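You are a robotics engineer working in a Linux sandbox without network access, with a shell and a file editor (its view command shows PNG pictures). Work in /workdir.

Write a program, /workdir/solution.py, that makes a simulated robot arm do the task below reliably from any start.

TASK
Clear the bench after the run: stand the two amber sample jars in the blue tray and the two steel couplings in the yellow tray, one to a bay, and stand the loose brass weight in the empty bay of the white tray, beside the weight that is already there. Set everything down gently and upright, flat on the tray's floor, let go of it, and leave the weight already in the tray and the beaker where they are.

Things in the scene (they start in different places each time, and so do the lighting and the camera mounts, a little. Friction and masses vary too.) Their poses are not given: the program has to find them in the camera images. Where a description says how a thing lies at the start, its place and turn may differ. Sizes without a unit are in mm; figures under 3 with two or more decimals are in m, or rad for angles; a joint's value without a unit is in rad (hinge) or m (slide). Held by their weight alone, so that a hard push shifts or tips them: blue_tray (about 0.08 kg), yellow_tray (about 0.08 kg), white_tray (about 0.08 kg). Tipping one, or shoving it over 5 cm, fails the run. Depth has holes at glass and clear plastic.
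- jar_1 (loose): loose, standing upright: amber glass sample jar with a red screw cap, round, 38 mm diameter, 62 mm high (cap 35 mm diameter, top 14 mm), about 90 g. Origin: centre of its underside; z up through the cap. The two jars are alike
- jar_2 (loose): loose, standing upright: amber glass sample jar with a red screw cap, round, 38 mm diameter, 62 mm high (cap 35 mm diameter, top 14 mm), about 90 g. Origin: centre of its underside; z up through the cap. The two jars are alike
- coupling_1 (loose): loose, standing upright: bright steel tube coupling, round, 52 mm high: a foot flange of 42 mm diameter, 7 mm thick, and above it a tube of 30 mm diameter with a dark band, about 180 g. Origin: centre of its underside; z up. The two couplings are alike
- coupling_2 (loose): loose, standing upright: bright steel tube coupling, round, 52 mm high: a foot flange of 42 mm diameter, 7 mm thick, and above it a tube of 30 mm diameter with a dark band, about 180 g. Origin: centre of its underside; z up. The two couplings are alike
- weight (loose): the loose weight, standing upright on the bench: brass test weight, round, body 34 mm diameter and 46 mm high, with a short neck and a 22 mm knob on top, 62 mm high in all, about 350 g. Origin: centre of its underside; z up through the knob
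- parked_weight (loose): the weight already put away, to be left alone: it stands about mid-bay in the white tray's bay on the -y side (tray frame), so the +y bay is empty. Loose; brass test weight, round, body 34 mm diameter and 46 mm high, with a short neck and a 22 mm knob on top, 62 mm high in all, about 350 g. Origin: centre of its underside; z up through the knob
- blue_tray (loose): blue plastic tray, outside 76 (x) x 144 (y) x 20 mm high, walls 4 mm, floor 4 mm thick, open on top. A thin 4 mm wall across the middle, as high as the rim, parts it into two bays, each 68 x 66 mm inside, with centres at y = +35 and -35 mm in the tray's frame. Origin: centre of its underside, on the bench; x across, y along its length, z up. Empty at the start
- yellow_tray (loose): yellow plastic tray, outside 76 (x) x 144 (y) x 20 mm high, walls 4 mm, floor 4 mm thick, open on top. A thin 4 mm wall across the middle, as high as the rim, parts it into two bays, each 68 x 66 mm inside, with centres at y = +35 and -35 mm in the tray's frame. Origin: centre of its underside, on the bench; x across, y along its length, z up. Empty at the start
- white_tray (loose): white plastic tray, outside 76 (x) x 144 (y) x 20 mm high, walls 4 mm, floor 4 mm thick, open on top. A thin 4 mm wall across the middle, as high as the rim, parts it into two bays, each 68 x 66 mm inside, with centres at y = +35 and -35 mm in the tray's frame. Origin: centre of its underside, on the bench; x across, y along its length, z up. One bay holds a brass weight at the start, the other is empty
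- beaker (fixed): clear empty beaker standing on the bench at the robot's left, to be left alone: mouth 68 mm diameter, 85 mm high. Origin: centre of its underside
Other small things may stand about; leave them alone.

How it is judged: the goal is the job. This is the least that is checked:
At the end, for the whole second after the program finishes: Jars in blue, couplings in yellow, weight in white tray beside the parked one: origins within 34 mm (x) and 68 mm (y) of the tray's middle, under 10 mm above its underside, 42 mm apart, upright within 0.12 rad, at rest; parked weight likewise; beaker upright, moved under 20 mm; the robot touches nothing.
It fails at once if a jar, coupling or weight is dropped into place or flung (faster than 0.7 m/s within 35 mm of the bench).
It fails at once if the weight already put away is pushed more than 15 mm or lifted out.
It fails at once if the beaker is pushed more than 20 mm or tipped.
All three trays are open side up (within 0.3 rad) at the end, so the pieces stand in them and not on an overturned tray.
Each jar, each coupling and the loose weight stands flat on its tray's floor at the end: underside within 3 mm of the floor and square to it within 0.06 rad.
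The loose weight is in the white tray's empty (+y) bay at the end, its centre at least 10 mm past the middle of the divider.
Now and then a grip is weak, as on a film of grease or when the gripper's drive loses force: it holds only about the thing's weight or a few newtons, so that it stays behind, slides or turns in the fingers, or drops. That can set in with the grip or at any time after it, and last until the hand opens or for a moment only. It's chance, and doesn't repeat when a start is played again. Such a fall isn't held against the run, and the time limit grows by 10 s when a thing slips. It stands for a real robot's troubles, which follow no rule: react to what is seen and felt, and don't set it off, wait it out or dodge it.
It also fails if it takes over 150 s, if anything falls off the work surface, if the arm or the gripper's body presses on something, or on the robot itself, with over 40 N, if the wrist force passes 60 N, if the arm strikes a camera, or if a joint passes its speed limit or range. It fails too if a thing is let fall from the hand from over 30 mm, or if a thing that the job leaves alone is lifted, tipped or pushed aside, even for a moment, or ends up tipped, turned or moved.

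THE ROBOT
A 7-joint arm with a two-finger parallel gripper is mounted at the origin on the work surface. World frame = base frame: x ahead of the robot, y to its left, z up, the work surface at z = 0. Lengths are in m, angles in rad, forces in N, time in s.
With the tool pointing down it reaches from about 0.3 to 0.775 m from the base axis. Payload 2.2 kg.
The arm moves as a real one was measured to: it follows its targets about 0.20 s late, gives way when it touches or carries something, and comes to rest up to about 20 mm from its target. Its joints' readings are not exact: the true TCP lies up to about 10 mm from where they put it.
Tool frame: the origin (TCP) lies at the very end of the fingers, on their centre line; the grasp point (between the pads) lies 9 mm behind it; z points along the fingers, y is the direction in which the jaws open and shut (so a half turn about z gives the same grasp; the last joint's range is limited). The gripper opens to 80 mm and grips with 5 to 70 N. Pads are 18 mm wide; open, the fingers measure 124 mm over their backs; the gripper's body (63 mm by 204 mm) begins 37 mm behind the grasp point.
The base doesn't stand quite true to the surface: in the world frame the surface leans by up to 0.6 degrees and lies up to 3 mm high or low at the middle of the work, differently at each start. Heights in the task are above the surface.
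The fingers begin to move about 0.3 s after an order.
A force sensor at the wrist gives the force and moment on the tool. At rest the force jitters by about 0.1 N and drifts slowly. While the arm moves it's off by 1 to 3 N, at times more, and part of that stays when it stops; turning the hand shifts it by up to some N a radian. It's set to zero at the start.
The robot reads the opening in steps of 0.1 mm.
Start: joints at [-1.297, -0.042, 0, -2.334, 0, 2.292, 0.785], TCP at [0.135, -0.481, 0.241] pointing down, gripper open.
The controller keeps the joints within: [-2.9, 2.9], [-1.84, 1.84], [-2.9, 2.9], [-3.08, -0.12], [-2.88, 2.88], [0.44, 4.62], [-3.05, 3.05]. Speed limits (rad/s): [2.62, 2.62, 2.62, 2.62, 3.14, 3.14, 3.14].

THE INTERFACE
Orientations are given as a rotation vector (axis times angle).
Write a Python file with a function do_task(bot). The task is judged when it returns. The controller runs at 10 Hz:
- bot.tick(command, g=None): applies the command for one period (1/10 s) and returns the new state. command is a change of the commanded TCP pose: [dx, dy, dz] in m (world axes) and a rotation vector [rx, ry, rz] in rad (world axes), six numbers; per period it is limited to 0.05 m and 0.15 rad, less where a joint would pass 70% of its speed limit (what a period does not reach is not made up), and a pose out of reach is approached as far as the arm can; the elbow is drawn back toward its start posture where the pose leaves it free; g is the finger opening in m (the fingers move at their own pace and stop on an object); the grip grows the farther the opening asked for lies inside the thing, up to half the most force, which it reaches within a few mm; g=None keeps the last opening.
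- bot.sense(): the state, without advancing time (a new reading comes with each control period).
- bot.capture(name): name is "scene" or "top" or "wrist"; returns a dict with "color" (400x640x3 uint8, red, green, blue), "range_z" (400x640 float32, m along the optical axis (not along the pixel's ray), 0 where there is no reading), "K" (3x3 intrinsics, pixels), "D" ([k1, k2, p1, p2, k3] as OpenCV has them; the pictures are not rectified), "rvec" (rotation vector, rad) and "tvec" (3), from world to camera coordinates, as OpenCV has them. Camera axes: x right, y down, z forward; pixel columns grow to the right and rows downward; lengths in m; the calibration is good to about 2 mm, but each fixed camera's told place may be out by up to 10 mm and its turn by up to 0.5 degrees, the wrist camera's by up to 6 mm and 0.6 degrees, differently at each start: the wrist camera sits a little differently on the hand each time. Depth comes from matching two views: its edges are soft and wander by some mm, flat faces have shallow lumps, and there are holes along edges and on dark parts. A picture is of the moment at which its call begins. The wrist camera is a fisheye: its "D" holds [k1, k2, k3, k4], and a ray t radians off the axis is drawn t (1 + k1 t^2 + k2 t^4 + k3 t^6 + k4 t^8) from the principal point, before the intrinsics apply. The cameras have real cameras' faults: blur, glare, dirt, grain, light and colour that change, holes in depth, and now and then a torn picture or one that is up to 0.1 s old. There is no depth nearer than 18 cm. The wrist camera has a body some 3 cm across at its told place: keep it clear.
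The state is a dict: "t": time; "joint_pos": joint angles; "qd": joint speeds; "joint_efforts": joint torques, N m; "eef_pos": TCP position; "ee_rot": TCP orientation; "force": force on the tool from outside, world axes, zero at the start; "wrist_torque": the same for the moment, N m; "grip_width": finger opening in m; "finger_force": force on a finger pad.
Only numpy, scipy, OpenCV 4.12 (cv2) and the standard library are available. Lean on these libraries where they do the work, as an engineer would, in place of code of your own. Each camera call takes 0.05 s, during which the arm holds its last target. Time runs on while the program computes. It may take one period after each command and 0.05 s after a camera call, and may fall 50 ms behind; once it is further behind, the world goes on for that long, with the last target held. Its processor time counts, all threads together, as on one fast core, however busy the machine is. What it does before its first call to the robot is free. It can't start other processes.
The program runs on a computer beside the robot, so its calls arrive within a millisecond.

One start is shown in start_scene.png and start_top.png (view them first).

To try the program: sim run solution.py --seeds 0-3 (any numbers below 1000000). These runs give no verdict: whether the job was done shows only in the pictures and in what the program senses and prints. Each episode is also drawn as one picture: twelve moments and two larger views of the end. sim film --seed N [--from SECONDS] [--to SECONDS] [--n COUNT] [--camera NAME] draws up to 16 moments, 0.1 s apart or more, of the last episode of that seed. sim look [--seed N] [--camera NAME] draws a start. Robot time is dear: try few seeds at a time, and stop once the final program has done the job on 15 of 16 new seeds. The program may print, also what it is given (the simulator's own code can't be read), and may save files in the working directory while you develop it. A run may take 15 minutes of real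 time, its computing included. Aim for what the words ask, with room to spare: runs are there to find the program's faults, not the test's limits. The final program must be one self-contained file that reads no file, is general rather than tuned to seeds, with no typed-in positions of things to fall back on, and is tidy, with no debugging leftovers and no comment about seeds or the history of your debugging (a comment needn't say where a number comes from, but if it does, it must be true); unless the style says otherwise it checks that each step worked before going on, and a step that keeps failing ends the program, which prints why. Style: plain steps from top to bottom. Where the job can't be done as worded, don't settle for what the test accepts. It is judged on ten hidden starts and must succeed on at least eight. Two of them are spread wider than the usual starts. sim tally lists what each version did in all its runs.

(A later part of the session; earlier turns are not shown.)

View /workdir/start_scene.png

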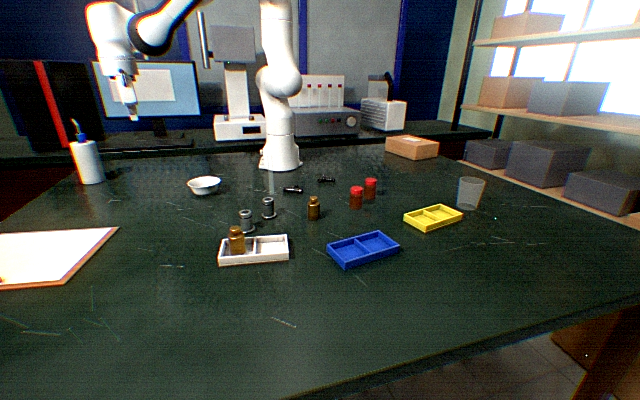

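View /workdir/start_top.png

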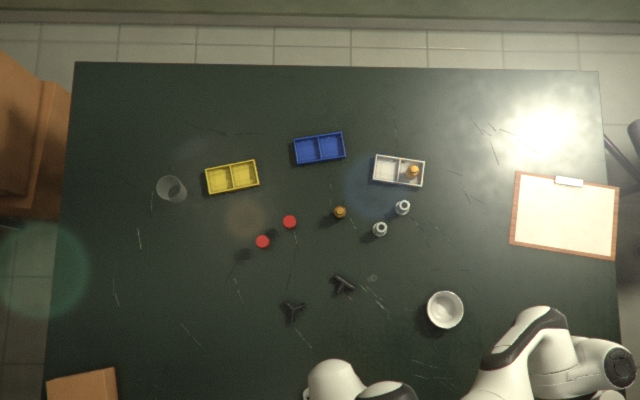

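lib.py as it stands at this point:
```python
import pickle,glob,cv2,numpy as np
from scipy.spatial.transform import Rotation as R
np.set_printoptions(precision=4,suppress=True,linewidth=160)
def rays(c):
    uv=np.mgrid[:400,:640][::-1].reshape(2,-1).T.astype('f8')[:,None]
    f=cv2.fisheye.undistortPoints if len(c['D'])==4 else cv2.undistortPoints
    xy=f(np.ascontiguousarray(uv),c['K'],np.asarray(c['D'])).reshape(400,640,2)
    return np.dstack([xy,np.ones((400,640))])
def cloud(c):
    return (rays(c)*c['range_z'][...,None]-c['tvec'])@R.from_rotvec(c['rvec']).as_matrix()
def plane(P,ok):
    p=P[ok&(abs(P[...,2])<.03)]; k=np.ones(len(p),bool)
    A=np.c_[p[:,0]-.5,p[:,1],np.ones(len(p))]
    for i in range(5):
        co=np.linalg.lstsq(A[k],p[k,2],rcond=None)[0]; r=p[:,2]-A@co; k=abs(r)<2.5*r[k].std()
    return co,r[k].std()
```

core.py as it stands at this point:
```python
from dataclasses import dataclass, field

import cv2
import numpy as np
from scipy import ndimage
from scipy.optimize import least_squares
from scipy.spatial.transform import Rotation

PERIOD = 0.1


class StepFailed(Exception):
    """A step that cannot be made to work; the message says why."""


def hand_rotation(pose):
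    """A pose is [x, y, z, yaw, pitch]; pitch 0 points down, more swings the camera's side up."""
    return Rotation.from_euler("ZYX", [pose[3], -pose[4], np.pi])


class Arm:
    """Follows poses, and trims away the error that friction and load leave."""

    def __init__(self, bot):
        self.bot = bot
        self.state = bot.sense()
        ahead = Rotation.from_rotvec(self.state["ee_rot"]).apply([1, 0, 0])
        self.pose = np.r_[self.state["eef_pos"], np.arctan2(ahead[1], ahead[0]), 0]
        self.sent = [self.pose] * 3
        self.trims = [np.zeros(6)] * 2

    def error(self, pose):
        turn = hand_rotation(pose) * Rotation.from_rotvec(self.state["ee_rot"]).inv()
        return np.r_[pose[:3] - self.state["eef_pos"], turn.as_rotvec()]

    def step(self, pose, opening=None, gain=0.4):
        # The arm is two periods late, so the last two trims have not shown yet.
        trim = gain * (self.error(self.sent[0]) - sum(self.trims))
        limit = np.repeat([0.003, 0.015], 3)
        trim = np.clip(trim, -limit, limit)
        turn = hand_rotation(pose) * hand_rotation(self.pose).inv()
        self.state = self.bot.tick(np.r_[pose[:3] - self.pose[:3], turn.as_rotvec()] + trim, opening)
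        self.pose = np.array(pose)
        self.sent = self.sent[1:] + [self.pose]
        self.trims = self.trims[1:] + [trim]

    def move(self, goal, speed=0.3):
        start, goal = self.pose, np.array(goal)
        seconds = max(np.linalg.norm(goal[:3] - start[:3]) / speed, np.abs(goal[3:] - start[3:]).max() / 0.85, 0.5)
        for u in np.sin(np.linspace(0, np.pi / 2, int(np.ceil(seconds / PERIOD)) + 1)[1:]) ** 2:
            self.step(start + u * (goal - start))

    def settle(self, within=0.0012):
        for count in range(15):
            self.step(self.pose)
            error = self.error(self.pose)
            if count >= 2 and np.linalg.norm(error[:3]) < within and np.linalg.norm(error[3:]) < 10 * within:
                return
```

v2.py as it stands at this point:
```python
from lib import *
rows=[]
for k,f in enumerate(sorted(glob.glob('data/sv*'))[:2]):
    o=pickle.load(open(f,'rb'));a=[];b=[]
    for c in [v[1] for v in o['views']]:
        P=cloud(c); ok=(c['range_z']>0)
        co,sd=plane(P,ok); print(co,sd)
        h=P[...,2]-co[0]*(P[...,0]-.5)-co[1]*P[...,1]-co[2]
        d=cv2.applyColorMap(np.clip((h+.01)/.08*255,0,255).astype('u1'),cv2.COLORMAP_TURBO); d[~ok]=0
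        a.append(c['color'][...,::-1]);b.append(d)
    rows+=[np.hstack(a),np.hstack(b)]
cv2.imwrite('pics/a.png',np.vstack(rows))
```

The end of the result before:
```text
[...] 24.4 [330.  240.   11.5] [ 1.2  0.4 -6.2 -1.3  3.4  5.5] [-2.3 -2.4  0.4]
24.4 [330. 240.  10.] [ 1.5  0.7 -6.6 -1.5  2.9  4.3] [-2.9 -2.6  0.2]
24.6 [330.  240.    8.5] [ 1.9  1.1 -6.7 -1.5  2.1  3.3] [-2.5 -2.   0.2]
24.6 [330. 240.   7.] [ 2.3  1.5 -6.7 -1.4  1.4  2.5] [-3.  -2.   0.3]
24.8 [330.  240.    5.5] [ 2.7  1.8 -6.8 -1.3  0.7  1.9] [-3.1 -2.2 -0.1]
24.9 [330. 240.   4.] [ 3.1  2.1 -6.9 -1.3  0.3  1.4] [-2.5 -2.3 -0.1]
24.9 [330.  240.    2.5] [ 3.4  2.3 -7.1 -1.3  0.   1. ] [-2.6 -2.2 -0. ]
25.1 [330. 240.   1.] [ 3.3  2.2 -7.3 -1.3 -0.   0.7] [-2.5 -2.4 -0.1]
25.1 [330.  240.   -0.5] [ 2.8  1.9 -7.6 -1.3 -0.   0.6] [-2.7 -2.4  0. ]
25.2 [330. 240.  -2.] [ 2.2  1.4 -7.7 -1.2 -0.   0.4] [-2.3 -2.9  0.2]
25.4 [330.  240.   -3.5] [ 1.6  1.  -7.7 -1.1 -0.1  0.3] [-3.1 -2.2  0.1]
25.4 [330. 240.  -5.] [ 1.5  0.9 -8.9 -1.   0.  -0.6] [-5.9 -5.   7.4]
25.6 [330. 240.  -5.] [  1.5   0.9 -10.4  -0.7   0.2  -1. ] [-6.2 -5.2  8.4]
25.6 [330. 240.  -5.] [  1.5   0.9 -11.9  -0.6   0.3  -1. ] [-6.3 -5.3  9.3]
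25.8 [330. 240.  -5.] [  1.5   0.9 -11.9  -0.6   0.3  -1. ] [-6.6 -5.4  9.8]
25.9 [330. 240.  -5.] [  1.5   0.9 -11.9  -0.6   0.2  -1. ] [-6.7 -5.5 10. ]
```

```bash
cd /workdir; cat >> lib.py <<'E'
DH=[(0,.333,0),(0,0,-np.pi/2),(0,.316,np.pi/2),(.0825,0,np.pi/2),(-.0825,.384,-np.pi/2),(0,0,np.pi/2),(.088,0,np.pi/2)]
def fk(q):
    T=np.eye(4);F=[]
    for (a,d,al),t in zip(DH+[(0,.2104,0)],np.r_[q,-np.pi/4]):
        ca,sa,c,s=np.cos(al),np.sin(al),np.cos(t),np.sin(t)
        T=T@np.array([[c,-s,0,a],[s*ca,c*ca,-sa,-sa*d],[s*sa,c*sa,ca,ca*d],[0,0,0,1]]);F.append(T)
    J=np.array([np.r_[np.cross(f[:3,2],T[:3,3]-f[:3,3]),f[:3,2]] for f in F[:7]]).T
    return T,J
E
cat > v4.py <<'E'
from lib import *
from core import *
o=pickle.load(open(sorted(glob.glob('data/c_*'))[0],'rb'))
s0=pickle.load(open(sorted(glob.glob('data/probe*'))[0],'rb'))['s0']
L=o['log']
print(fk(L[50][2]['joint_pos'])[0][:3,3]-L[50][2]['eef_pos'])
class B:
    i=0;p=s0['eef_pos'].copy();r=R.from_rotvec(s0['ee_rot']);C=[]
    def sense(s): return s0
    def tick(s,c,g):
        s.p=s.p+c[:3];s.r=R.from_rotvec(c[3:])*s.r;s.C.append((s.p,s.r));s.i+=1;return L[s.i-1][2]
b=B();a=Arm(b)
for p,e,s in L[:-24]: a.step(p)
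A=[];Y=[];sg=np.zeros(7);n=len(b.C)
Q=np.array([l[2]['joint_pos'] for l in L])
for i in range(3,n-1):
    s=L[i][2];p,r=b.C[i];J=fk(s['joint_pos'])[1]
    v=(Q[i+2]-Q[i])/.2;v0=(Q[i+1]-Q[i])/.1
    sg=np.where(abs(v0)>.004,np.sign(v0),0)
    if (sg[[0,1,3,5]]!=0).all():
        Y.append(np.r_[p-s['eef_pos'],.3*(r*R.from_rotvec(s['ee_rot']).inv()).as_rotvec()]);J[3:]*=.3
        A.append(np.hstack([J*sg,J*v0,J*(v-v0)/.05,np.eye(6)]))
A=np.vstack(A);Y=np.hstack(Y);x=np.linalg.lstsq(A,Y,rcond=None)[0]
print(x[:7],x[7:14],x[14:21],x[21:],(Y-A@x).reshape(-1,6).std(0),sep='\n')
E
python3 v4.py
cat > v5.py <<'E'
from lib import *
from scipy import ndimage
def feats(caps):
    m=np.mean([c['range_z']==0 for c in caps],0)>.6
    m=cv2.morphologyEx(m.astype('u1'),cv2.MORPH_OPEN,np.ones((9,9)))
    out=[]
    for sl,sgn in ((slice(120,375),1),(slice(375,640),-1)):
        k=m[260:,sl];w=k.sum(1);t=np.argmax(w>25)
        rows=k[t+15:t+45]
        u=sl.start+(np.mean(k.shape[1]-1-np.argmax(rows[:,::-1],1)) if sgn>0 else np.mean(np.argmax(rows,1)))
        cols=np.arange(20,50)*-sgn+int(round(u))
        v=260+np.mean(np.argmax(m[260:,cols],0))
        out.append((u,v))
    return np.array(out)
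for f in sorted(glob.glob('data/c_*')):
    o=pickle.load(open(f,'rb'));print(f)
    print(feats([v[1] for v in o['views']]).ravel(),feats([v[1] for v in o['turn']]).ravel())
    for st,c in o['turn']+[o['pre']]:
        P=cloud(c);ok=c['range_z']>0;co,sd=plane(P,ok)
        n=np.r_[-co[:2],1];n/=np.linalg.norm(n);Rl=R.align_vectors([[0,0,1]],[n])[0].as_matrix()
        t=st['eef_pos'];zb=co@[t[0]-.5,t[1],1]
        P=(P-t)@Rl.T+t-[0,0,zb]
        lab,k=ndimage.label(ok&(P[...,2]>.04)&(P[...,2]<.07));r=[]
        for i in range(1,k+1):
            p=P[lab==i]
            if len(p)>500:
                top=np.percentile(p[:,2],90);p=p[p[:,2]>top-.004];r.append(np.r_[p.mean(0),4*p[:,:2].std(0)])
        print(' zb %.4f'%zb,*[np.round(x*1000,1) for x in sorted(r,key=lambda x:x[1])])
    print(' touch',o['touch']['eef_pos'])
E
python3 v5.py
```

```text
[-0.     -0.      0.0088]
[0.0037 0.0038 0.0048 0.0027 0.0123 0.0163 0.0098]
[0.1622 0.2376 0.1563 0.2533 0.1029 0.2019 0.1913]
[ 0.0094  0.0121  0.0047  0.0091 -0.0053  0.0044  0.0023]
[-0.0004  0.0017  0.003   0.0009 -0.0028  0.0026]
[0.0043 0.0049 0.0031 0.0029 0.0028 0.0021]
data/c_1.35551.pkl
[257.1333 326.6667 519.4667 312.9333] [256.3    327.3667 520.3333 313.4333]
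 zb 0.0088
 zb 0.0090 [437.5 131.2  51.9  28.3  27.3] [444.9 199.5  61.1  21.3  18.1]
 zb 0.0088 [438.6 135.3  51.9  28.2  28.3] [447.7 203.1  61.   18.   21.1]
 zb 0.0087 [438.4 130.6  51.8  28.7  28.3] [446.3 199.7  61.1  19.7  19.3]
 zb 0.0096 [437.2 140.7  52.   27.7  28.2] [442.1 209.4  50.5  26.4  28.9]
 touch [0.3285 0.2391 0.0069]
data/c_1.37458.pkl
[234.3    320.8    503.9667 310.6   ] [233.4667 320.5    503.5333 310.7333]
 zb 0.0065 [523.6 -52.   51.7  26.3  26.8] [523.8  34.6  51.9  26.   27.9] [593.5  51.9  61.4  20.   20.4]
 zb 0.0065 [528.  -46.5  51.7  26.6  28.2] [527.4  40.2  52.   29.1  27. ] [596.5  57.7  61.4  20.2  19.4]
 zb 0.0063 [533.5 -50.5  51.8  26.9  27.3] [533.1  36.1  51.8  26.7  27.7] [603.2  53.9  61.2  20.1  19.1]
 zb 0.0060 [528.  -45.5  51.7  28.2  28.6] [527.8  40.4  51.8  28.6  27.4] [596.7  57.8  61.3  19.9  20.3]
 zb 0.0073
 touch [0.3293 0.2396 0.0041]
data/c_1.37747.pkl
[251.8333 324.6667 512.4667 316.7   ] [250.3333 324.6333 512.5667 316.8   ]
 zb 0.0042 [450.8 -83.4  61.3  18.1  19.7] [471.6  62.3  52.   27.7  26.7]
 zb 0.0044 [ 467.5 -184.3   51.8   26.6   29. ] [447.6 -79.7  61.2  20.7  20.5] [468.6  65.4  51.8  27.9  26.6] [548.5 136.5  61.4  32.2  31.9] [554.9 270.7  65.1  17.5  22.9] [419.4 308.1  61.5  30.6  35.2]
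 zb 0.0043 [451.1 -76.5  61.3  20.9  19.9] [471.7  69.2  51.8  27.2  27.7] [552.1 139.6  61.3  31.7  31.9]
 zb 0.0041 [ 468.3 -181.9   51.7   28.9   26.6] [448.2 -78.9  61.1  20.9  20.2] [469.2  66.3  52.   25.5  27.9] [549.  137.2  61.5  32.3  33.6]
 zb 0.0048
 touch [0.3294 0.2397 0.0036]
data/c_1.38254.pkl
[248.0667 315.8667 519.4    305.1333] [247.6333 315.7333 521.2333 304.8   ]
 zb 0.0053 [ 659.7 -192.8   65.5   18.    20.6] [512.2 -72.   52.   25.8  28.5] [497.2  56.3  61.9  31.9  31.8]
 zb 0.0054 [ 660.9 -194.4   65.1   18.8   21. ] [514.  -73.5  51.9  29.5  27.4] [498.3  54.7  61.6  32.9  31.7]
 zb 0.0051 [513.7 -74.6  52.3  28.4  27.3] [497.1  52.8  61.8  32.1  32.4]
 zb 0.0053 [515.  -72.8  51.7  29.1  27.9] [499.4  55.2  61.6  33.5  32.2]
 zb 0.0031
 touch [ 0.3298  0.24   -0.0004]
```

```bash
cd /workdir; cat > v6.py <<'E'
from lib import *
exec(open('v5.py').read().split('for f in')[0])
D=np.array([[2.9,-1,2.7],[.9,4.8,3.2],[3.4,.1,1.2],[-1.4,.3,3.5]])/1000-[0,0,.0003]
O=[]
for f,d in zip(sorted(glob.glob('data/c_*')),D):
    o=pickle.load(open(f,'rb'));uv=feats([v[1] for v in o['views']+o['turn']]);st,w=o['pre']
    Rc=R.from_rotvec(w['rvec']).inv(); pc=-Rc.apply(w['tvec']); Re=R.from_rotvec(st['ee_rot'])
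    c=Re.inv().apply(pc-st['eef_pos'])+d
    r=(Re.inv()*Rc).apply(np.c_[cv2.fisheye.undistortPoints(uv[:,None],w['K'],w['D'])[:,0],[1,1]])
    O.append((c-r*c[2]/r[:,2:]).ravel());print(O[-1],st['grip_width'])
print(np.mean(O,0))
E
python3 v6.py
cat > solution.py <<'E'
"""Clear the bench: jars to the blue tray, couplings to the yellow, the loose weight to the white.

Things are found by their shape in the wrist camera's depth pictures, which glare does not spoil;
colour only tells the blue tray from the yellow. The steps are in do_task, at the end.

Units are m, rad, N and s. A pose is [x, y, z, yaw, pitch] of the TCP: at pitch 0 the hand points
down, and a greater pitch swings the camera's side up. The z of things seen is the height above
the bench; Scene.bench_z turns it into the arm's z.
"""
from dataclasses import dataclass, field
from itertools import product

import cv2
import numpy as np
from scipy import ndimage
from scipy.optimize import least_squares
from scipy.spatial import cKDTree
from scipy.spatial.transform import Rotation


# ---------------------------------------------------------------- the things and the robot

@dataclass(frozen=True)
class Kind:
    name: str
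    tray: str
    height: float
    top_face: float      # diameter of the top face as it shows in a depth picture
    grip_height: float   # of the fingertips above the underside
    grip_width: float
    sections: tuple      # (radius, from, to) of the cylinders it is made of


JAR = Kind("jar", "blue", 0.062, 0.032, 0.031, 0.038,
           ((0.019, 0, 0.048), (0.0175, 0.048, 0.062)))
COUPLING = Kind("coupling", "yellow", 0.052, 0.028, 0.030, 0.030,
                ((0.021, 0, 0.007), (0.015, 0, 0.052)))
WEIGHT = Kind("weight", "white", 0.062, 0.020, 0.028, 0.034,
              ((0.017, 0, 0.046), (0.011, 0.046, 0.062)))
COUNTS = {JAR: 2, COUPLING: 2, WEIGHT: 2}

TRAY_WALLS = np.array([0.036, 0.070])   # from a tray's middle to the middle of its walls
TRAY_FLOOR, TRAY_RIM, BAY_OFFSET = 0.004, 0.020, 0.035

PERIOD = 0.1
OPEN = 0.08
JAW_PLAY = 0.026        # how much wider than a piece the jaws stand around it
PALM = 0.046            # from the fingertips back to the gripper's body
LOOK_HEIGHT = 0.165     # keeps the tops of the pieces beyond the camera's least range
YAW_RANGE = (-1.9, 3.5)  # from straight outward; within the last joint's range
# The corners of the open fingers' outlines in the wrist depth picture, in the tool frame.
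FINGER_CORNERS = np.array([[FCL], [FCR]])
# (a, d, alpha) of each link, in the modified Denavit-Hartenberg form; the last leads to the TCP.
LINKS = [(0, 0.333, 0), (0, 0, -np.pi / 2), (0, 0.316, np.pi / 2), (0.0825, 0, np.pi / 2),
         (-0.0825, 0.384, -np.pi / 2), (0, 0, np.pi / 2), (0.088, 0, np.pi / 2), (0, 0.2192, 0)]
JOINT_RANGES = np.array([[-2.9, 2.9], [-1.84, 1.84], [-2.9, 2.9], [-3.08, -0.12],
                         [-2.88, 2.88], [0.44, 4.62], [-3.05, 3.05]])

# (bearing, radius, pitch) of the views that together cover the arm's reach ahead of it.
SURVEY = [(-0.6, 0.48, 0.1), (-0.35, 0.56, 0.35), (0, 0.48, 0), (0.35, 0.56, 0.35), (0.6, 0.48, 0.1)]
SURVEY_HEIGHT = 0.37
MAP_CORNER, MAP_SIZE = np.array([0.15, -0.6]), np.array([0.72, 1.2])
TRIES = 5


class StepFailed(Exception):
    """A step that cannot be made to work; the message says why."""


@dataclass(eq=False)
class Piece:
    kind: Kind
    base: np.ndarray
    axis: np.ndarray = field(default_factory=lambda: np.array([0, 0, 1.0]))

    def distance(self, points):
        """Signed distance of points from the piece's surface."""
        along = (points - self.base) @ self.axis
        out = np.linalg.norm(points - self.base - np.outer(along, self.axis), axis=1)
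        return np.min([box_distance(np.c_[out, along], (-radius, low), (radius, high))
                       for radius, low, high in self.kind.sections], axis=0)

    def surface(self):
        rings = [(radius * np.cos(turn), radius * np.sin(turn), z)
                 for radius, low, high in self.kind.sections
                 for z in np.linspace(low, high, 4) for turn in np.arange(12) * np.pi / 6]
        return Rotation.align_vectors([self.axis], [[0, 0, 1]])[0].apply(rings) + self.base


@dataclass(eq=False)
class Tray:
    middle: np.ndarray
    yaw: float

    def local(self, points):
        return (points[..., :2] - self.middle) @ turn_2d(self.yaw)

    def covers(self, points, margin=0.0):
        return (np.abs(self.local(points)) < TRAY_WALLS + margin).all(axis=-1)

    def bays(self):
        return [self.middle + turn_2d(self.yaw) @ [0, side * BAY_OFFSET] for side in (1, -1)]

    def wall_distance(self, points):
        """Signed distance, seen from above, to the nearest wall or the divider."""
        local = self.local(points)
        folded = np.c_[local[:, 0], np.abs(local[:, 1])]
        return box_distance(folded, (-TRAY_WALLS[0], 0), TRAY_WALLS)

    def surface(self):
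        run = np.linspace(-1, 1, 19)
        walls = np.array([*product((-1, 1), run), *product(run[::2], (-1, 0, 1))]) * TRAY_WALLS
        return np.c_[walls @ turn_2d(self.yaw).T + self.middle, np.full(len(walls), TRAY_RIM)]


@dataclass
class Scene:
    bench_plane: np.ndarray
    trays: dict
    pieces: list          # the parked weight included
    clutter: np.ndarray   # points on everything else, glassware included

    def bench_z(self, place):
        return self.bench_plane @ [place[0], place[1], 1]

    def others(self, piece):
        return [other for other in self.pieces if other is not piece]

    def obstacles(self, piece=None):
        things = self.others(piece) + list(self.trays.values())
        return np.vstack([self.clutter] + [thing.surface() for thing in things])


def turn_2d(angle):
    return np.array([[np.cos(angle), -np.sin(angle)], [np.sin(angle), np.cos(angle)]])


def bearing(place):
    return np.arctan2(place[1], place[0])


def apart(a, b):
    """Distance as seen from above."""
    return np.linalg.norm(a[..., :2] - b[..., :2], axis=-1)


def box_distance(points, low, high):
    beyond = np.maximum(np.subtract(low, points), np.subtract(points, high))
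    return np.linalg.norm(np.maximum(beyond, 0), axis=1) + np.minimum(beyond.max(axis=1), 0)


def map_cells(cell):
    """The middles of the cells of a map of the bench."""
    shape = np.round(MAP_SIZE / cell).astype(int)
    return MAP_CORNER + (np.moveaxis(np.indices(shape), 0, -1) + 0.5) * cell


def height_map(points, cell):
    heights = np.zeros(np.round(MAP_SIZE / cell).astype(int), np.float32)
    index = np.floor((points[:, :2] - MAP_CORNER) / cell).astype(int)
    inside = ((index >= 0) & (index < heights.shape)).all(axis=1)
    np.maximum.at(heights, tuple(index[inside].T), points[inside, 2].astype(np.float32))
    return heights


def disc(radius):
    return cv2.getStructuringElement(cv2.MORPH_ELLIPSE, (2 * radius + 1,) * 2)


def hand_rotation(pose):
    return Rotation.from_euler("ZYX", [pose[3], -pose[4], np.pi])


# ---------------------------------------------------------------- moving

class Arm:
    """Follows poses and, where asked to, trims away the error that friction and load leave."""

    ALL, SIDEWAYS, NONE = np.ones(6), np.array([1, 1, 0, 1, 1, 1]), np.zeros(6)

    def __init__(self, bot):
        self.bot = bot
        self.state = bot.sense()
        ahead = Rotation.from_rotvec(self.state["ee_rot"]).apply([1, 0, 0])
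        self.pose = np.r_[self.state["eef_pos"], bearing(ahead), 0]
        self.sent = [self.pose] * 3
        self.trims = [np.zeros(6)] * 2

    def error(self, pose):
        turn = hand_rotation(pose) * Rotation.from_rotvec(self.state["ee_rot"]).inv()
        return np.r_[pose[:3] - self.state["eef_pos"], turn.as_rotvec()]

    def is_empty(self):
        return self.state["grip_width"] < 0.008

    def step(self, pose, trimmed=NONE, opening=None):
        # The arm runs two periods late, so the last two trims do not show in its error yet.
        limit = np.repeat([0.002, 0.01], 3)
        trim = np.clip(0.4 * trimmed * (self.error(self.sent[0]) - sum(self.trims)), -limit, limit)
        turn = hand_rotation(pose) * hand_rotation(self.pose).inv()
        self.state = self.bot.tick(np.r_[pose[:3] - self.pose[:3], turn.as_rotvec()] + trim, opening)
        self.pose = np.array(pose)
        self.sent = self.sent[1:] + [self.pose]
        self.trims = self.trims[1:] + [trim]

    def wait(self, periods, trimmed=NONE):
        for _ in range(periods):
            self.step(self.pose, trimmed)

    def move(self, goal, speed=0.28, bulge=(0, 0)):
        """Glide to goal, passing `bulge` beside the straight line; end early if the load is lost."""
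        start, way = self.pose, goal - self.pose
        length = np.hypot(np.linalg.norm(way[:3]), 2.5 * np.linalg.norm(bulge))
        seconds = max(length / speed, np.linalg.norm(way[3:]) / 0.85, 2.2 * np.sqrt(length), PERIOD)
        for u in np.sin(np.linspace(0, np.pi / 2, int(np.ceil(seconds / PERIOD)) + 1)[1:]) ** 2:
            if self.is_empty():
                return
            self.step(start + u * way + 4 * u * (1 - u) * np.r_[bulge, 0, 0, 0])

    def rise(self, z, speed=0.2):
        if z > self.pose[2] + 0.003:
            self.move(np.r_[self.pose[:2], z, self.pose[3:]], speed)

    def centre(self):
        """Hold the pose until the hand is truly over it."""
        self.wait(3)
        for _ in range(10):
            if np.linalg.norm(self.error(self.pose)[:2]) < 0.003:
                return
            self.wait(1, self.SIDEWAYS)

    def lower(self, z, speed, creep_below):
        """Go straight down until the TCP is at z or meets something. True if it met something."""
        forces = [self.state["force"][2]]
        while self.pose[2] > z - 0.03 and not self.is_empty():
            coming = self.state["eef_pos"][2] + self.pose[2] - self.sent[0][2]
            if coming < z + 0.001:
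                break
            pace = speed if coming > creep_below else 0.017
            self.step(self.pose - [0, 0, pace * PERIOD, 0, 0], self.SIDEWAYS)
            if self.state["force"][2] > np.median(forces) + 4:
                self.step(self.sent[0])
                return True
            forces.append(self.state["force"][2])
        return False

    def set_jaws(self, opening):
        """Move the fingers and wait for them to stop."""
        self.step(self.pose, opening=opening)
        self.wait(3)
        for _ in range(15):
            before = self.state["grip_width"]
            self.wait(1)
            width = self.state["grip_width"]
            if abs(width - before) < 0.0005 or abs(width - opening) < 0.002:
                return


def link_frames(joints):
    frames = [np.eye(4)]
    for (a, d, alpha), angle in zip(LINKS, np.r_[joints, -np.pi / 4]):
        ca, sa, c, s = np.cos(alpha), np.sin(alpha), np.cos(angle), np.sin(angle)
        frames.append(frames[-1] @ [[c, -s, 0, a], [s * ca, c * ca, -sa, -sa * d],
                                    [s * sa, c * sa, ca, ca * d], [0, 0, 0, 1]])
    return frames[1:]


def arm_fits(pose, obstacles):
    """Whether the joints can reach a pose, with the wrist clear of the bench and the obstacles."""
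    rotation = hand_rotation(pose).as_matrix()
    low, high = (JOINT_RANGES + [0.1, -0.1]).T
    easy = np.clip([bearing(pose), 0.2, 0, -2.2, 0, 2.4, np.pi / 4 + bearing(pose) - pose[3]], low, high)

    def misfit(joints):
        tcp = link_frames(joints)[-1]
        return np.r_[tcp[:3, 3] - pose[:3], 0.2 * (tcp[:3, :3] - rotation).ravel(), 0.01 * (joints - easy)]

    fit = least_squares(misfit, easy, bounds=(low, high), max_nfev=15)
    wrist = link_frames(fit.x)[5][:3, 3]
    room = min(wrist[2], np.linalg.norm(obstacles - wrist, axis=1).min())
    return np.linalg.norm(fit.fun[:12]) < 0.002 and fit.x[3] < -0.8 and room > 0.085


def clearances(pose, opening, obstacles):
    """The gaps to obstacles of the two fingers, the gripper's body, the camera and the wrist."""
    local = hand_rotation(pose).inv().apply(obstacles - pose[:3])
    jaw = opening / 2
    parts = [((-0.011, jaw, -PALM), (0.011, jaw + 0.022, 0)),
             ((-0.011, -jaw - 0.022, -PALM), (0.011, -jaw, 0)),
             ((-0.032, -0.102, -0.12), (0.032, 0.102, -PALM)),
             ((0.03, -0.04, -0.12), (0.092, 0.0, -0.074)),
             ((-0.05, -0.05, -0.25), (0.05, 0.05, -0.12))]
    return np.array([box_distance(local, low, high).min(initial=1.0) for low, high in parts])


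def crowding(gaps):
    """A cost that grows fast as the gaps close."""
    return 20 * np.sum(np.maximum(1 - gaps / 0.025, 0) ** 2)


def roomy_yaw(scene, piece, base, present_yaw):
    """The yaw with most room, for least turning, for a hand that holds the piece standing at base."""
    obstacles = scene.obstacles(piece)
    obstacles = obstacles[apart(obstacles, base) < 0.14]
    tcp = base + [0, 0, piece.kind.grip_height]
    yaws = bearing(base) + np.linspace(-1.7, 1.7, 35)
    gaps = [clearances(np.r_[tcp, yaw, 0], piece.kind.grip_width + JAW_PLAY, obstacles) for yaw in yaws]
    costs = [crowding(gap) for gap in gaps] + np.abs(yaws - present_yaw) + 0.3 * np.abs(yaws - bearing(base))
    return yaws[np.argmin(costs)], gaps[np.argmin(costs)].min()


def travel(arm, scene, goal, load=None):
    """Go to goal, or above it, by a route that is short and low and passes over little."""
    cell = 0.01
    tops = height_map(scene.obstacles(load), cell)
    # Least TCP height over each cell: for the fingers, for the body, and for a load, even one
    # that has slid down to the fingertips.
    least = np.maximum(cv2.dilate(tops, disc(7)) + 0.02, cv2.dilate(tops, disc(12)) - PALM + 0.02)
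    beneath = cv2.dilate(tops, disc(4)) * (load is not None)
    least = np.maximum(least, beneath + 0.055)

    way = goal[:2] - arm.pose[:2]
    bulges = np.array([(0, 0)] + [size * turn_2d(angle)[:, 0] for size in (0.03, 0.06, 0.1, 0.14)
                                  for angle in np.arange(12) * np.pi / 6])
    u = np.linspace(0, 1, 50)[:, None]
    routes = arm.pose[:2] + u * way + 4 * u * (1 - u) * bulges[:, None]
    index = np.clip(((routes - MAP_CORNER) / cell).astype(int), 0, np.subtract(tops.shape, 1))
    index = index[..., 0], index[..., 1]
    heights = np.maximum(least[index].max(axis=1) + scene.bench_z(goal), min(goal[2], LOOK_HEIGHT))
    radii = np.linalg.norm(routes, axis=2)
    overreach = np.abs(radii - np.clip(radii, 0.36, 0.72)).max(axis=1)
    best = np.argmin(np.linalg.norm(bulges, axis=1) + 4 * heights + 8 * beneath[index].mean(axis=1) + 50 * overreach)

    arm.rise(heights[best], 0.08 if load else 0.2)
    arm.move(np.r_[goal[:2], max(goal[2], heights[best]), goal[3:]], 0.18 if load else 0.28, bulges[best])


# ---------------------------------------------------------------- seeing

@dataclass
class View:
    """A wrist picture as points, levelled on the bench."""
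    shot: dict
    points: np.ndarray     # one for each pixel
    sound: np.ndarray      # pixels whose depth can be trusted
    eye: np.ndarray
    rotation: np.ndarray   # from camera axes to the bench's
    foot: np.ndarray       # the point of the bench below the TCP, as the arm would read it

    def between(self, low, high):
        return self.sound & (self.points[..., 2] > low) & (self.points[..., 2] < high)


def snapshot(arm):
    arm.wait(4)
    return arm.bot.capture("wrist"), arm.state


def depth_holes(shot):
    return cv2.morphologyEx(np.uint8(shot["range_z"] == 0), cv2.MORPH_OPEN, disc(3))


class Camera:
    """The wrist camera, its true place on the hand found from where it sees the open fingers."""

    def __init__(self, snapshots):
        shot, state = snapshots[-1]
        self.lens = shot["K"], np.asarray(shot["D"])
        rows, columns = np.indices(shot["range_z"].shape)
        self.rays = self.rays_at(np.c_[columns.ravel(), rows.ravel()]).reshape(*rows.shape, 3).astype(np.float32)

        # The fingers are too near for depth, so they leave the same holes in every picture.
        fingers = np.mean([depth_holes(shot) for shot, _ in snapshots], axis=0) > 0.5
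        labels, _ = ndimage.label(fingers)
        largest = np.argsort(np.bincount(labels.ravel())[1:])[-2:] + 1
        if len(largest) < 2:
            raise StepFailed("the wrist camera does not see the fingers")
        left, right = sorted((labels == label for label in largest), key=lambda mask: columns[mask].mean())
        self.hidden = cv2.dilate(np.uint8(left | right), disc(8)) > 0

        to_tool = Rotation.from_rotvec(state["ee_rot"]).inv()
        to_world = Rotation.from_rotvec(shot["rvec"]).inv()
        told = to_tool.apply(-to_world.apply(shot["tvec"]) - state["eef_pos"])
        sights = (to_tool * to_world).apply(self.rays_at([self.corner(left, 1), self.corner(right, -1)]))
        self.shift = least_squares(lambda shift: np.cross(sights, FINGER_CORNERS - told - shift).ravel(), np.zeros(3)).x
        if np.linalg.norm(self.shift) > 0.015:
            raise StepFailed("the fingers are not where the wrist camera should see them")

    def rays_at(self, pixels):
        flat = cv2.fisheye.undistortPoints(np.array(pixels, float)[:, None], *self.lens)[:, 0]
        return np.c_[flat, np.ones(len(flat))]

    @staticmethod
    def corner(finger, inward):
        """The pixel where a finger's inner and upper edges would meet."""
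        top = np.argmax(finger.sum(axis=1) > 25)
        column = inward * np.mean([np.max(inward * np.flatnonzero(row)) for row in finger[top + 15:top + 45]])
        return column, np.argmax(finger[:, round(column) - inward * np.arange(20, 50)], axis=0).mean()

    def view(self, shot, state):
        depth, tcp = shot["range_z"], state["eef_pos"]
        rotation = Rotation.from_rotvec(shot["rvec"]).inv().as_matrix()
        eye = Rotation.from_rotvec(state["ee_rot"]).apply(self.shift) - rotation @ shot["tvec"] - tcp
        jump = cv2.dilate(depth, disc(1)) - cv2.erode(np.where(depth > 0, depth, np.float32(9)), disc(1))
        sound = (depth > 0) & (jump < 0.012) & ~self.hidden

        sample = (self.rays[::5, ::5] * depth[::5, ::5, None])[sound[::5, ::5]] @ rotation.T + eye
        design = np.c_[sample[:, :2], np.ones(len(sample))]
        plane = np.array([0, 0, -tcp[2]])
        for band in (0.03, 0.008, 0.004, 0.002, 0.002):
            near = np.abs(design @ plane - sample[:, 2]) < band
            plane = np.linalg.lstsq(design[near], sample[near, 2], rcond=None)[0]

        level = Rotation.from_rotvec([-plane[1], plane[0], 0]).as_matrix()
        rotation, eye = level @ rotation, level @ eye + [tcp[0], tcp[1], -plane[2]]
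        points = cv2.transform(self.rays * depth[..., None], np.c_[rotation, eye])
        return View(shot, points, sound, eye, rotation, tcp + [0, 0, plane[2]])

    def in_hole(self, view, points):
        """For each point: 1 if the view has a hole in its depth there, -1 if not, 0 if it can't tell."""
        local = (points - view.eye) @ view.rotation
        pixels = cv2.fisheye.distortPoints((local[:, :2] / np.maximum(local[:, 2:], 0.01))[:, None], *self.lens)
        pixels = np.round(pixels[:, 0, ::-1]).astype(int)
        inside = ((pixels >= 0) & (pixels < self.hidden.shape)).all(axis=1)
        index = tuple(pixels[inside].T)
        hole = cv2.dilate(depth_holes(view.shot), disc(2))[index] > 0
        clear = view.shot["range_z"][index] > local[inside, 2]
        verdict = np.zeros(len(points), int)
        verdict[inside] = np.select([self.hidden[index], hole, clear], [0, 1, -1])
        return verdict


def blobs(view, mask, least):
    """The points of each patch of the mask that has at least so many pixels."""
    _, labels, stats, _ = cv2.connectedComponentsWithStats(np.uint8(mask))
    points, labels = view.points[mask].astype(float), labels[mask]
    return [points[labels == label] for label in range(1, len(stats)) if stats[label, cv2.CC_STAT_AREA] >= least]


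def standing_pieces(view):
    """Pieces that stand flat on the bench or a tray's floor, known by their level, round top faces."""
    found = []
    for blob in blobs(view, view.between(0.04, 0.2), 120):
        face = blob[blob[:, 2] > np.percentile(blob[:, 2], 92) - 0.004]
        middle = np.r_[face[:, :2].mean(axis=0), np.median(face[:, 2])]
        widths = 4 * np.sqrt(np.abs(np.linalg.eigvalsh(np.cov(face[:, :2].T))))
        core = face[apart(face, middle) < 0.4 * widths.max()] - middle
        slope = np.linalg.lstsq(np.c_[core[:, :2], np.ones(len(core))], core[:, 2], rcond=None)[0][:2]
        for kind in COUNTS:
            base = middle - [0, 0, kind.height]
            if (-0.003 < base[2] < TRAY_FLOOR + 0.002 and np.abs(widths - kind.top_face).max() < 0.0055
                    and np.linalg.norm(slope) < 0.15):
                found.append(Piece(kind, base))
    return found


def fallen_piece(camera, view, scene, piece):
    """Fit the piece, lying or leaning, to whatever in the view is not accounted for."""
    kind = piece.kind
    mask = view.between(0.012, 0.09)
    points = view.points[mask]
    strange = cKDTree(scene.obstacles(piece)).query(points, distance_upper_bound=0.008)[0] > 0.008
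    for other in scene.others(piece):
        strange[strange] = other.distance(points[strange]) > 0.008
    mask[mask] = strange
    glass_rays = camera.rays[(depth_holes(view.shot) > 0) & ~camera.hidden] @ view.rotation.T
    glass_rays /= np.linalg.norm(glass_rays, axis=1, keepdims=True)

    def posed(x):
        axis = np.r_[np.sin(x[4]) * turn_2d(x[3])[:, 0], np.cos(x[4])]
        return Piece(kind, x[:3] - axis * kind.height / 2, axis)

    def misfit(x, solid, sights):
        guess = posed(x)
        lean = np.linalg.norm(guess.axis[:2])
        lowest = guess.base[2] + min(z * guess.axis[2] - radius * lean for radius, *ends in kind.sections for z in ends)
        # A jar's glass gives no depth, but the rays through the hole it leaves centre on it.
        glass = np.cross(sights, guess.base + 0.022 * guess.axis - view.eye).ravel()
        return np.r_[guess.distance(solid), np.repeat(np.r_[min(lowest, 0), glass], 30)]

    fits = []
    for blob in blobs(view, mask, 100):
        middle, size = blob.mean(axis=0), np.ptp(blob[:, :2], axis=0).max()
        if not 0.025 < size < 0.09 or blob[:, 2].max() < 0.028:
            continue
        sights = np.zeros((0, 3))
        if kind is JAR:
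            beside = np.linalg.norm(np.cross(glass_rays, middle - view.eye), axis=1) < 0.062
            if beside.sum() < 100:
                continue
            sights = glass_rays[beside].mean(axis=0, keepdims=True)
        solid = blob[::len(blob) // 200 + 1]
        for heading in np.arange(6) * np.pi / 3:
            fit = least_squares(misfit, np.r_[middle - [0, 0, 0.012], heading, np.pi / 2], args=(solid, sights),
                                loss="soft_l1", f_scale=0.002, x_scale=[1, 1, 1, 40, 40], max_nfev=25)
            fits.append((np.abs(fit.fun).mean(), posed(fit.x)))
    error, best = min(fits, key=lambda fit: fit[0], default=(np.inf, None))
    return best if error < 0.002 else None


def fit_tray(tray, rim):
    """Fit a roughly known tray to rim points. Also gives the share of its walls that was seen."""
    rim = rim[tray.covers(rim, 0.015)]
    if len(rim) < 100:
        return tray, 0.0
    rim = rim[::len(rim) // 1500 + 1].astype(float)
    x = least_squares(lambda x: Tray(x[:2], x[2]).wall_distance(rim), np.r_[tray.middle, tray.yaw],
                      loss="cauchy", f_scale=0.003, x_scale=[1, 1, 20], max_nfev=20).x
    tray = Tray(x[:2], x[2])
    return tray, np.mean(cKDTree(rim[:, :2]).query(tray.surface()[:, :2])[0] < 0.004)


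def find_trays(views):
    """Trays, known by the figure of eight that their walls make."""
    cell = 0.003
    rim = np.vstack([view.points[view.between(0.010, 0.024)] for view in views])
    raised = np.float32(height_map(rim, cell) > 0)
    patch = (np.indices((61, 61)).reshape(2, -1).T - 30) * cell
    yaws = np.arange(36) * np.pi / 36
    scores = []
    for yaw in yaws:
        distance = Tray(np.zeros(2), yaw).wall_distance(patch).reshape(61, 61)
        wall, bare = np.abs(distance) < 0.003, (np.abs(distance) > 0.008) & (distance < 0.014)
        scores.append(cv2.filter2D(raised, -1, np.float32(wall / wall.sum() - bare / bare.sum())))
    score, best_yaw, cells = np.max(scores, axis=0), yaws[np.argmax(scores, axis=0)], map_cells(cell)

    trays = []
    while len(trays) < 3 and score.max() > 0.5:
        peak = np.unravel_index(score.argmax(), score.shape)
        tray, seen = fit_tray(Tray(cells[peak], best_yaw[peak]), rim)
        score[tray.covers(cells, 0.035) | (apart(cells, cells[peak]) < 0.02)] = 0
        if seen > 0.7:
            trays.append(tray)
    return trays


def blueness(tray, views):
    colours = []
    for view in views:
        mask = view.between(0.002, 0.024)
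        colours.append(view.shot["color"][mask][tray.covers(view.points[mask])])
    red, green, blue = np.median(np.vstack(colours), axis=0)
    return (blue - red) / (red + green + blue + 1)


def find_clutter(camera, views, pieces, trays):
    """Points that fill whatever is neither piece nor tray."""
    cell = 0.006
    cells = map_cells(cell)
    tops = height_map(np.vstack([view.points[view.between(0.010, 0.3)] for view in views]), cell)
    tops = np.minimum(tops, ndimage.rank_filter(tops, -3, size=3))

    # Glass gives no depth: it rises as far as two views have holes and none sees through.
    glass = np.ones(tops.shape, bool)
    for z in np.arange(0.02, 0.22, 0.01):
        points = np.c_[cells[glass], np.full(glass.sum(), z)]
        verdicts = np.array([camera.in_hole(view, points) for view in views])
        glass[glass] = (verdicts >= 0).all(axis=0) & (verdicts.sum(axis=0) >= 2)
        if not glass.any():
            break
        tops[glass] = np.maximum(tops[glass], z + 0.005)
        glass = ndimage.binary_dilation(glass, iterations=2)

    for tray in trays:
        tops[tray.covers(cells, 0.015) & (tops < 0.04)] = 0
    for piece in pieces:
        tops[apart(cells, piece.base) < 0.034] = 0
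    return np.vstack([np.c_[cells[tops > drop], tops[tops > drop] - drop] for drop in np.arange(0, 0.3, 0.02)])


# ---------------------------------------------------------------- the steps

def survey_pose(heading, radius, pitch):
    return np.r_[radius * turn_2d(heading)[:, 0], SURVEY_HEIGHT, heading, pitch]


def read_scene(camera, views):
    """Gather the views into one scene, and check that it holds what the job speaks of."""
    sightings = [piece for view in views for piece in standing_pieces(view)]
    pieces = []
    for kind, count in COUNTS.items():
        bases = np.array([piece.base for piece in sightings if piece.kind is kind])
        for _ in range(count):
            if not len(bases):
                raise StepFailed(f"a {kind.name} is not to be seen")
            same = max((apart(bases, base) < 0.02 for base in bases), key=np.sum)
            pieces.append(Piece(kind, bases[same].mean(axis=0)))
            bases = bases[~same]

    trays = find_trays(views)
    white = [tray for tray in trays if any(tray.covers(piece.base) for piece in pieces if piece.kind is WEIGHT)]
    if len(trays) != 3 or len(white) != 1:
        raise StepFailed(f"{len(trays)} trays are to be seen, {len(white)} of them with a weight")
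    yellow, blue = sorted((tray for tray in trays if tray not in white), key=lambda tray: blueness(tray, views))

    feet = np.array([view.foot for view in views])
    side_slope, level = np.polyfit(feet[:, 1], feet[:, 2], 1)
    return Scene(np.array([0, side_slope, level]), {"blue": blue, "yellow": yellow, "white": white[0]},
                 pieces, find_clutter(camera, views, pieces, trays))


def survey(arm):
    """Sweep the camera over the bench, and back again if something is missing."""
    snapshots = []
    for sweep in (SURVEY, SURVEY[::-1]):
        for stop in sweep:
            arm.move(survey_pose(*stop))
            snapshots.append(snapshot(arm))
        try:
            camera = Camera(snapshots)
            return camera, read_scene(camera, [camera.view(*taken) for taken in snapshots])
        except StepFailed as failure:
            reason = failure
    raise reason


def update_scene(camera, view, scene, piece):
    """Update the nearby trays and the piece from a view. False if the piece is not in it."""
    scene.bench_plane[2] += view.foot[2] - scene.bench_z(view.foot)
    rim = view.points[view.between(0.012, 0.024)]
    for colour, tray in scene.trays.items():
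        if apart(tray.middle, view.foot) < 0.12:
            fitted, seen = fit_tray(tray, rim)
            if seen > 0.6:
                scene.trays[colour] = fitted

    unclaimed = [seen for seen in standing_pieces(view) if seen.kind is piece.kind
                 and all(apart(seen.base, other.base) > 0.025 for other in scene.others(piece))]
    found = (min(unclaimed, key=lambda seen: apart(seen.base, piece.base), default=None)
             or fallen_piece(camera, view, scene, piece))
    if found:
        piece.base, piece.axis = found.base, found.axis
    return found is not None


def look_at(arm, camera, scene, piece):
    """Measure a piece from right above it, searching more widely if it is not where it was."""
    wider = [np.r_[piece.base[:2], 0.28, arm.pose[3], 0]] + [survey_pose(*stop) for stop in SURVEY]
    for _ in range(TRIES):
        place = piece.base + piece.axis * piece.kind.height / 2
        yaw, _ = roomy_yaw(scene, piece, piece.base, arm.pose[3])
        travel(arm, scene, np.r_[place[:2], scene.bench_z(place) + LOOK_HEIGHT, yaw, 0])
        found = update_scene(camera, camera.view(*snapshot(arm)), scene, piece)
        if found and apart(piece.base + piece.axis * piece.kind.height / 2, place) < 0.02:
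            return
        while wider and not found:
            travel(arm, scene, wider.pop(0))
            found = update_scene(camera, camera.view(*snapshot(arm)), scene, piece)
    raise StepFailed(f"a {piece.kind.name} cannot be found again")


def is_put_away(scene, piece):
    tray = scene.trays[piece.kind.tray]
    return bool(tray.covers(piece.base, -0.012) and abs(piece.base[2] - TRAY_FLOOR) < 0.003
                and piece.axis[2] > np.cos(0.05))


def next_piece(arm, scene, waiting):
    """The nearest of the pieces that the hand has room to grip."""
    def cost(piece):
        _, gap = roomy_yaw(scene, piece, piece.base, arm.pose[3])
        return apart(piece.base, arm.pose) + 100 * max(0.008 - gap, 0)
    return min(waiting, key=cost)


def grip(arm, scene, piece, pose):
    """Come down around the piece and close on it. False, with the jaws open, if the grip is no good."""
    z = scene.bench_z(pose) + pose[2]
    opening = piece.kind.grip_width + JAW_PLAY
    arm.step(arm.pose, opening=opening)
    arm.move(np.r_[pose[:2], z + 0.047, pose[3:]], 0.13)
    arm.centre()
    if arm.lower(z, 0.05, z + 0.004) and arm.state["eef_pos"][2] > z + 0.007:
        print(f"The hand met something on its way down to a {piece.kind.name}.")
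        return False
    arm.set_jaws(0)
    if abs(arm.state["grip_width"] - piece.kind.grip_width) > 0.005 or arm.state["finger_force"] < 10:
        print(f"The grip on a {piece.kind.name} is not sound.")
        arm.set_jaws(opening)
        return False
    return True


def set_down(arm, scene, piece, height):
    """Lower the load until it is felt to stand, with the TCP expected at that height, and let go."""
    z = scene.bench_z(arm.pose) + height
    arm.centre()
    landed = arm.lower(z - 0.012, 0.04, z + 0.008)
    if arm.is_empty():
        print(f"A {piece.kind.name} slipped out of the hand.")
    elif not landed:
        raise StepFailed(f"nothing was felt under the {piece.kind.name}, so it is still held")
    arm.set_jaws(piece.kind.grip_width + JAW_PLAY)
    piece.base, piece.axis = np.r_[arm.pose[:2], 0], np.array([0, 0, 1.0])


def carry_to_tray(arm, scene, piece):
    """Take a standing piece to a free bay of its tray."""
    kind = piece.kind
    free = [bay for bay in scene.trays[kind.tray].bays()
            if all(apart(bay, other.base) > 0.035 for other in scene.others(piece))]
    if not free:
        raise StepFailed(f"the {kind.tray} tray has no free bay")
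    # The bay nearer the twin is left to it, so that it need not be carried over this piece.
    twin = next(other for other in scene.others(piece) if other.kind is kind)
    bay = np.r_[max(free, key=lambda bay: apart(bay, twin.base)), TRAY_FLOOR]
    grip_yaw, grip_gap = roomy_yaw(scene, piece, piece.base, arm.pose[3])
    bay_yaw, bay_gap = roomy_yaw(scene, piece, bay, grip_yaw)
    if min(grip_gap, bay_gap) < 0:
        raise StepFailed(f"the hand has no room to move a {kind.name}")

    if grip(arm, scene, piece, np.r_[piece.base + piece.axis * kind.grip_height, grip_yaw, 0]):
        height = TRAY_FLOOR + arm.state["eef_pos"][2] - scene.bench_z(piece.base) - piece.base[2]
        travel(arm, scene, np.r_[bay, bay_yaw, 0], load=piece)
        set_down(arm, scene, piece, height)


def best_tilted_pose(options, opening, obstacles):
    """Of (pose, extra cost, ...) options, the roomiest that the arm can reach."""
    ranked = []
    for option in options:
        pose = option[0]
        if YAW_RANGE[0] - 0.5 < pose[3] - bearing(pose) < YAW_RANGE[1] + 0.5:
            gaps = clearances(pose, opening, obstacles[apart(obstacles, pose) < 0.22])
            lowest = pose[2] + hand_rotation(pose).apply([[-0.032, 0, -PALM], [0.092, 0, -0.074]])[:, 2]
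            if gaps.min() > 0.001 and lowest.min() > 0.012:
                ranked.append((crowding(np.r_[gaps, lowest]) + option[1], option))
    for _, option in sorted(ranked, key=lambda entry: entry[0])[:25]:
        if arm_fits(option[0], obstacles):
            return option
    raise StepFailed("a fallen piece lies where the hand cannot stand it up")


def stand_up(arm, scene, piece):
    """Grip a fallen piece with the hand pitched, pitch it upright and stand it on a free spot."""
    hold = 0.035
    opening = piece.kind.grip_width + JAW_PLAY
    obstacles = scene.obstacles(piece)
    lean, held = np.arccos(piece.axis[2]), piece.base + hold * piece.axis

    def pose_at(point, yaw, pitch, past):
        return np.r_[point + past * hand_rotation([0, 0, 0, yaw, pitch]).apply([0, 0, 1]), yaw, pitch]

    grips = []
    for half_turns, share, past in product(range(-2, 3), (0.25, 0.35, 0.45, 0.55), (0.006, 0.003)):
        swing = -lean if half_turns % 2 else lean
        yaw = bearing(piece.axis) + half_turns * np.pi
        cost = 0.3 * abs(yaw - arm.pose[3]) + 10 * abs(share - 0.5) - 1000 * past
        grips.append((pose_at(held, yaw, -share * swing, past), cost, (1 - share) * swing, past))
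    start, _, pitch, past = best_tilted_pose(grips, opening, obstacles)

    spots = map_cells(0.04).reshape(-1, 2)
    room = cKDTree(obstacles[:, :2]).query(spots)[0]
    spots = spots[(room > 0.06) & (np.abs(np.linalg.norm(spots, axis=1) - 0.53) < 0.13)]
    spots = spots[np.argsort(apart(spots, held))[:12]]
    end, _ = best_tilted_pose([(pose_at(np.r_[spot, hold], start[3] + turn, pitch, past), 5 * apart(spot, held) + abs(turn))
                               for spot, turn in product(spots, np.linspace(-2.1, 2.1, 7))], opening, obstacles)

    nearby = apart(obstacles, (start + end) / 2) < 0.2 + apart(start, end) / 2
    aloft = scene.bench_z(held) + obstacles[nearby, 2].max(initial=0.03) + 0.06
    arm.rise(aloft)
    arm.move(np.r_[start[:2], arm.pose[2], start[3:]])
    if grip(arm, scene, piece, start):
        arm.rise(aloft, 0.1)
        arm.move(np.r_[end[:2], aloft, end[3:]], 0.18)
        set_down(arm, scene, piece, end[2])
    arm.rise(max(aloft, LOOK_HEIGHT))


def put_away(arm, camera, scene, piece):
    """Look and act until the piece is seen to stand in its tray."""
    look_at(arm, camera, scene, piece)
    for _ in range(TRIES):
        if is_put_away(scene, piece):
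            break
        if piece.axis[2] > np.cos(0.2):
            carry_to_tray(arm, scene, piece)
        else:
            print(f"A {piece.kind.name} has fallen over; standing it up.")
            stand_up(arm, scene, piece)
        look_at(arm, camera, scene, piece)
    if not is_put_away(scene, piece):
        raise StepFailed(f"a {piece.kind.name} is not in its tray after {TRIES} tries")
    print(f"A {piece.kind.name} stands in the {piece.kind.tray} tray.")


def not_seen_in_trays(arm, camera, scene, pieces):
    """Look over all the trays at once, and list the pieces that don't show standing in theirs."""
    middle = np.mean([tray.middle for tray in scene.trays.values()], axis=0)
    travel(arm, scene, survey_pose(bearing(middle), np.linalg.norm(middle) - 0.06, 0.35))
    seen = standing_pieces(camera.view(*snapshot(arm)))
    return [piece for piece in pieces if not any(
        other.kind is piece.kind and apart(other.base, piece.base) < 0.02 and is_put_away(scene, other) for other in seen)]


def do_task(bot):
    arm = Arm(bot)
    try:
        # 1. Find the pieces, the trays and whatever else stands about.
        camera, scene = survey(arm)
        loose = [piece for piece in scene.pieces
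                 if not (piece.kind is WEIGHT and scene.trays["white"].covers(piece.base))]

        # 2. Put the loose pieces away one by one.
        waiting = list(loose)
        while waiting:
            piece = next_piece(arm, scene, waiting)
            put_away(arm, camera, scene, piece)
            waiting.remove(piece)

        # 3. Look the result over, and go back to any piece that is in doubt.
        for piece in not_seen_in_trays(arm, camera, scene, loose):
            put_away(arm, camera, scene, piece)
        print("The bench is cleared.")
    except StepFailed as failure:
        print(f"Stopped: {failure}.")
        arm.rise(LOOK_HEIGHT)
E
cat > off.py <<'E'
from lib import *
import solution as S,time
ims=[]
for f in sorted(glob.glob('data/c_*'))+sorted(glob.glob('data/sv_*')):
    o=pickle.load(open(f,'rb'));sn=[(c,s) for s,c in o['views']]
    t=time.process_time();cam=S.Camera(sn);V=[cam.view(*x) for x in sn];t1=time.process_time()
    print(f,cam.shift*1000,[''.join(p.kind.name[0] for p in S.standing_pieces(v)) for v in V],np.array([v.foot[2] for v in V]))
    try: sc=S.read_scene(cam,V)
    except S.StepFailed as e: print(e);continue
    print('  t',t1-t,time.process_time()-t1,len(sc.clutter),{k:round(S.blueness(t,V),2) for k,t in sc.trays.items()})
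    h=S.height_map(sc.obstacles(),.006)
    ims.append(cv2.resize(cv2.applyColorMap(np.uint8(np.clip(h/.2*255,0,255)),cv2.COLORMAP_TURBO)[::-1,::-1],None,fx=4,fy=4,interpolation=0))
cv2.imwrite('pics/a.png',np.vstack([np.hstack(ims[i:i+2]) for i in (0,2)]))
E
```

```text
[ 0.0075 -0.0376  0.      0.0093  0.0363  0.    ] 0.080465
[ 0.0077 -0.0378  0.      0.009   0.0362  0.    ] 0.080465
[ 0.0075 -0.0382  0.      0.0076  0.0362  0.    ] 0.080465
[ 0.0074 -0.0382  0.      0.0084  0.0364  0.    ] 0.080465
[ 0.0075 -0.038   0.      0.0086  0.0363  0.    ]
```

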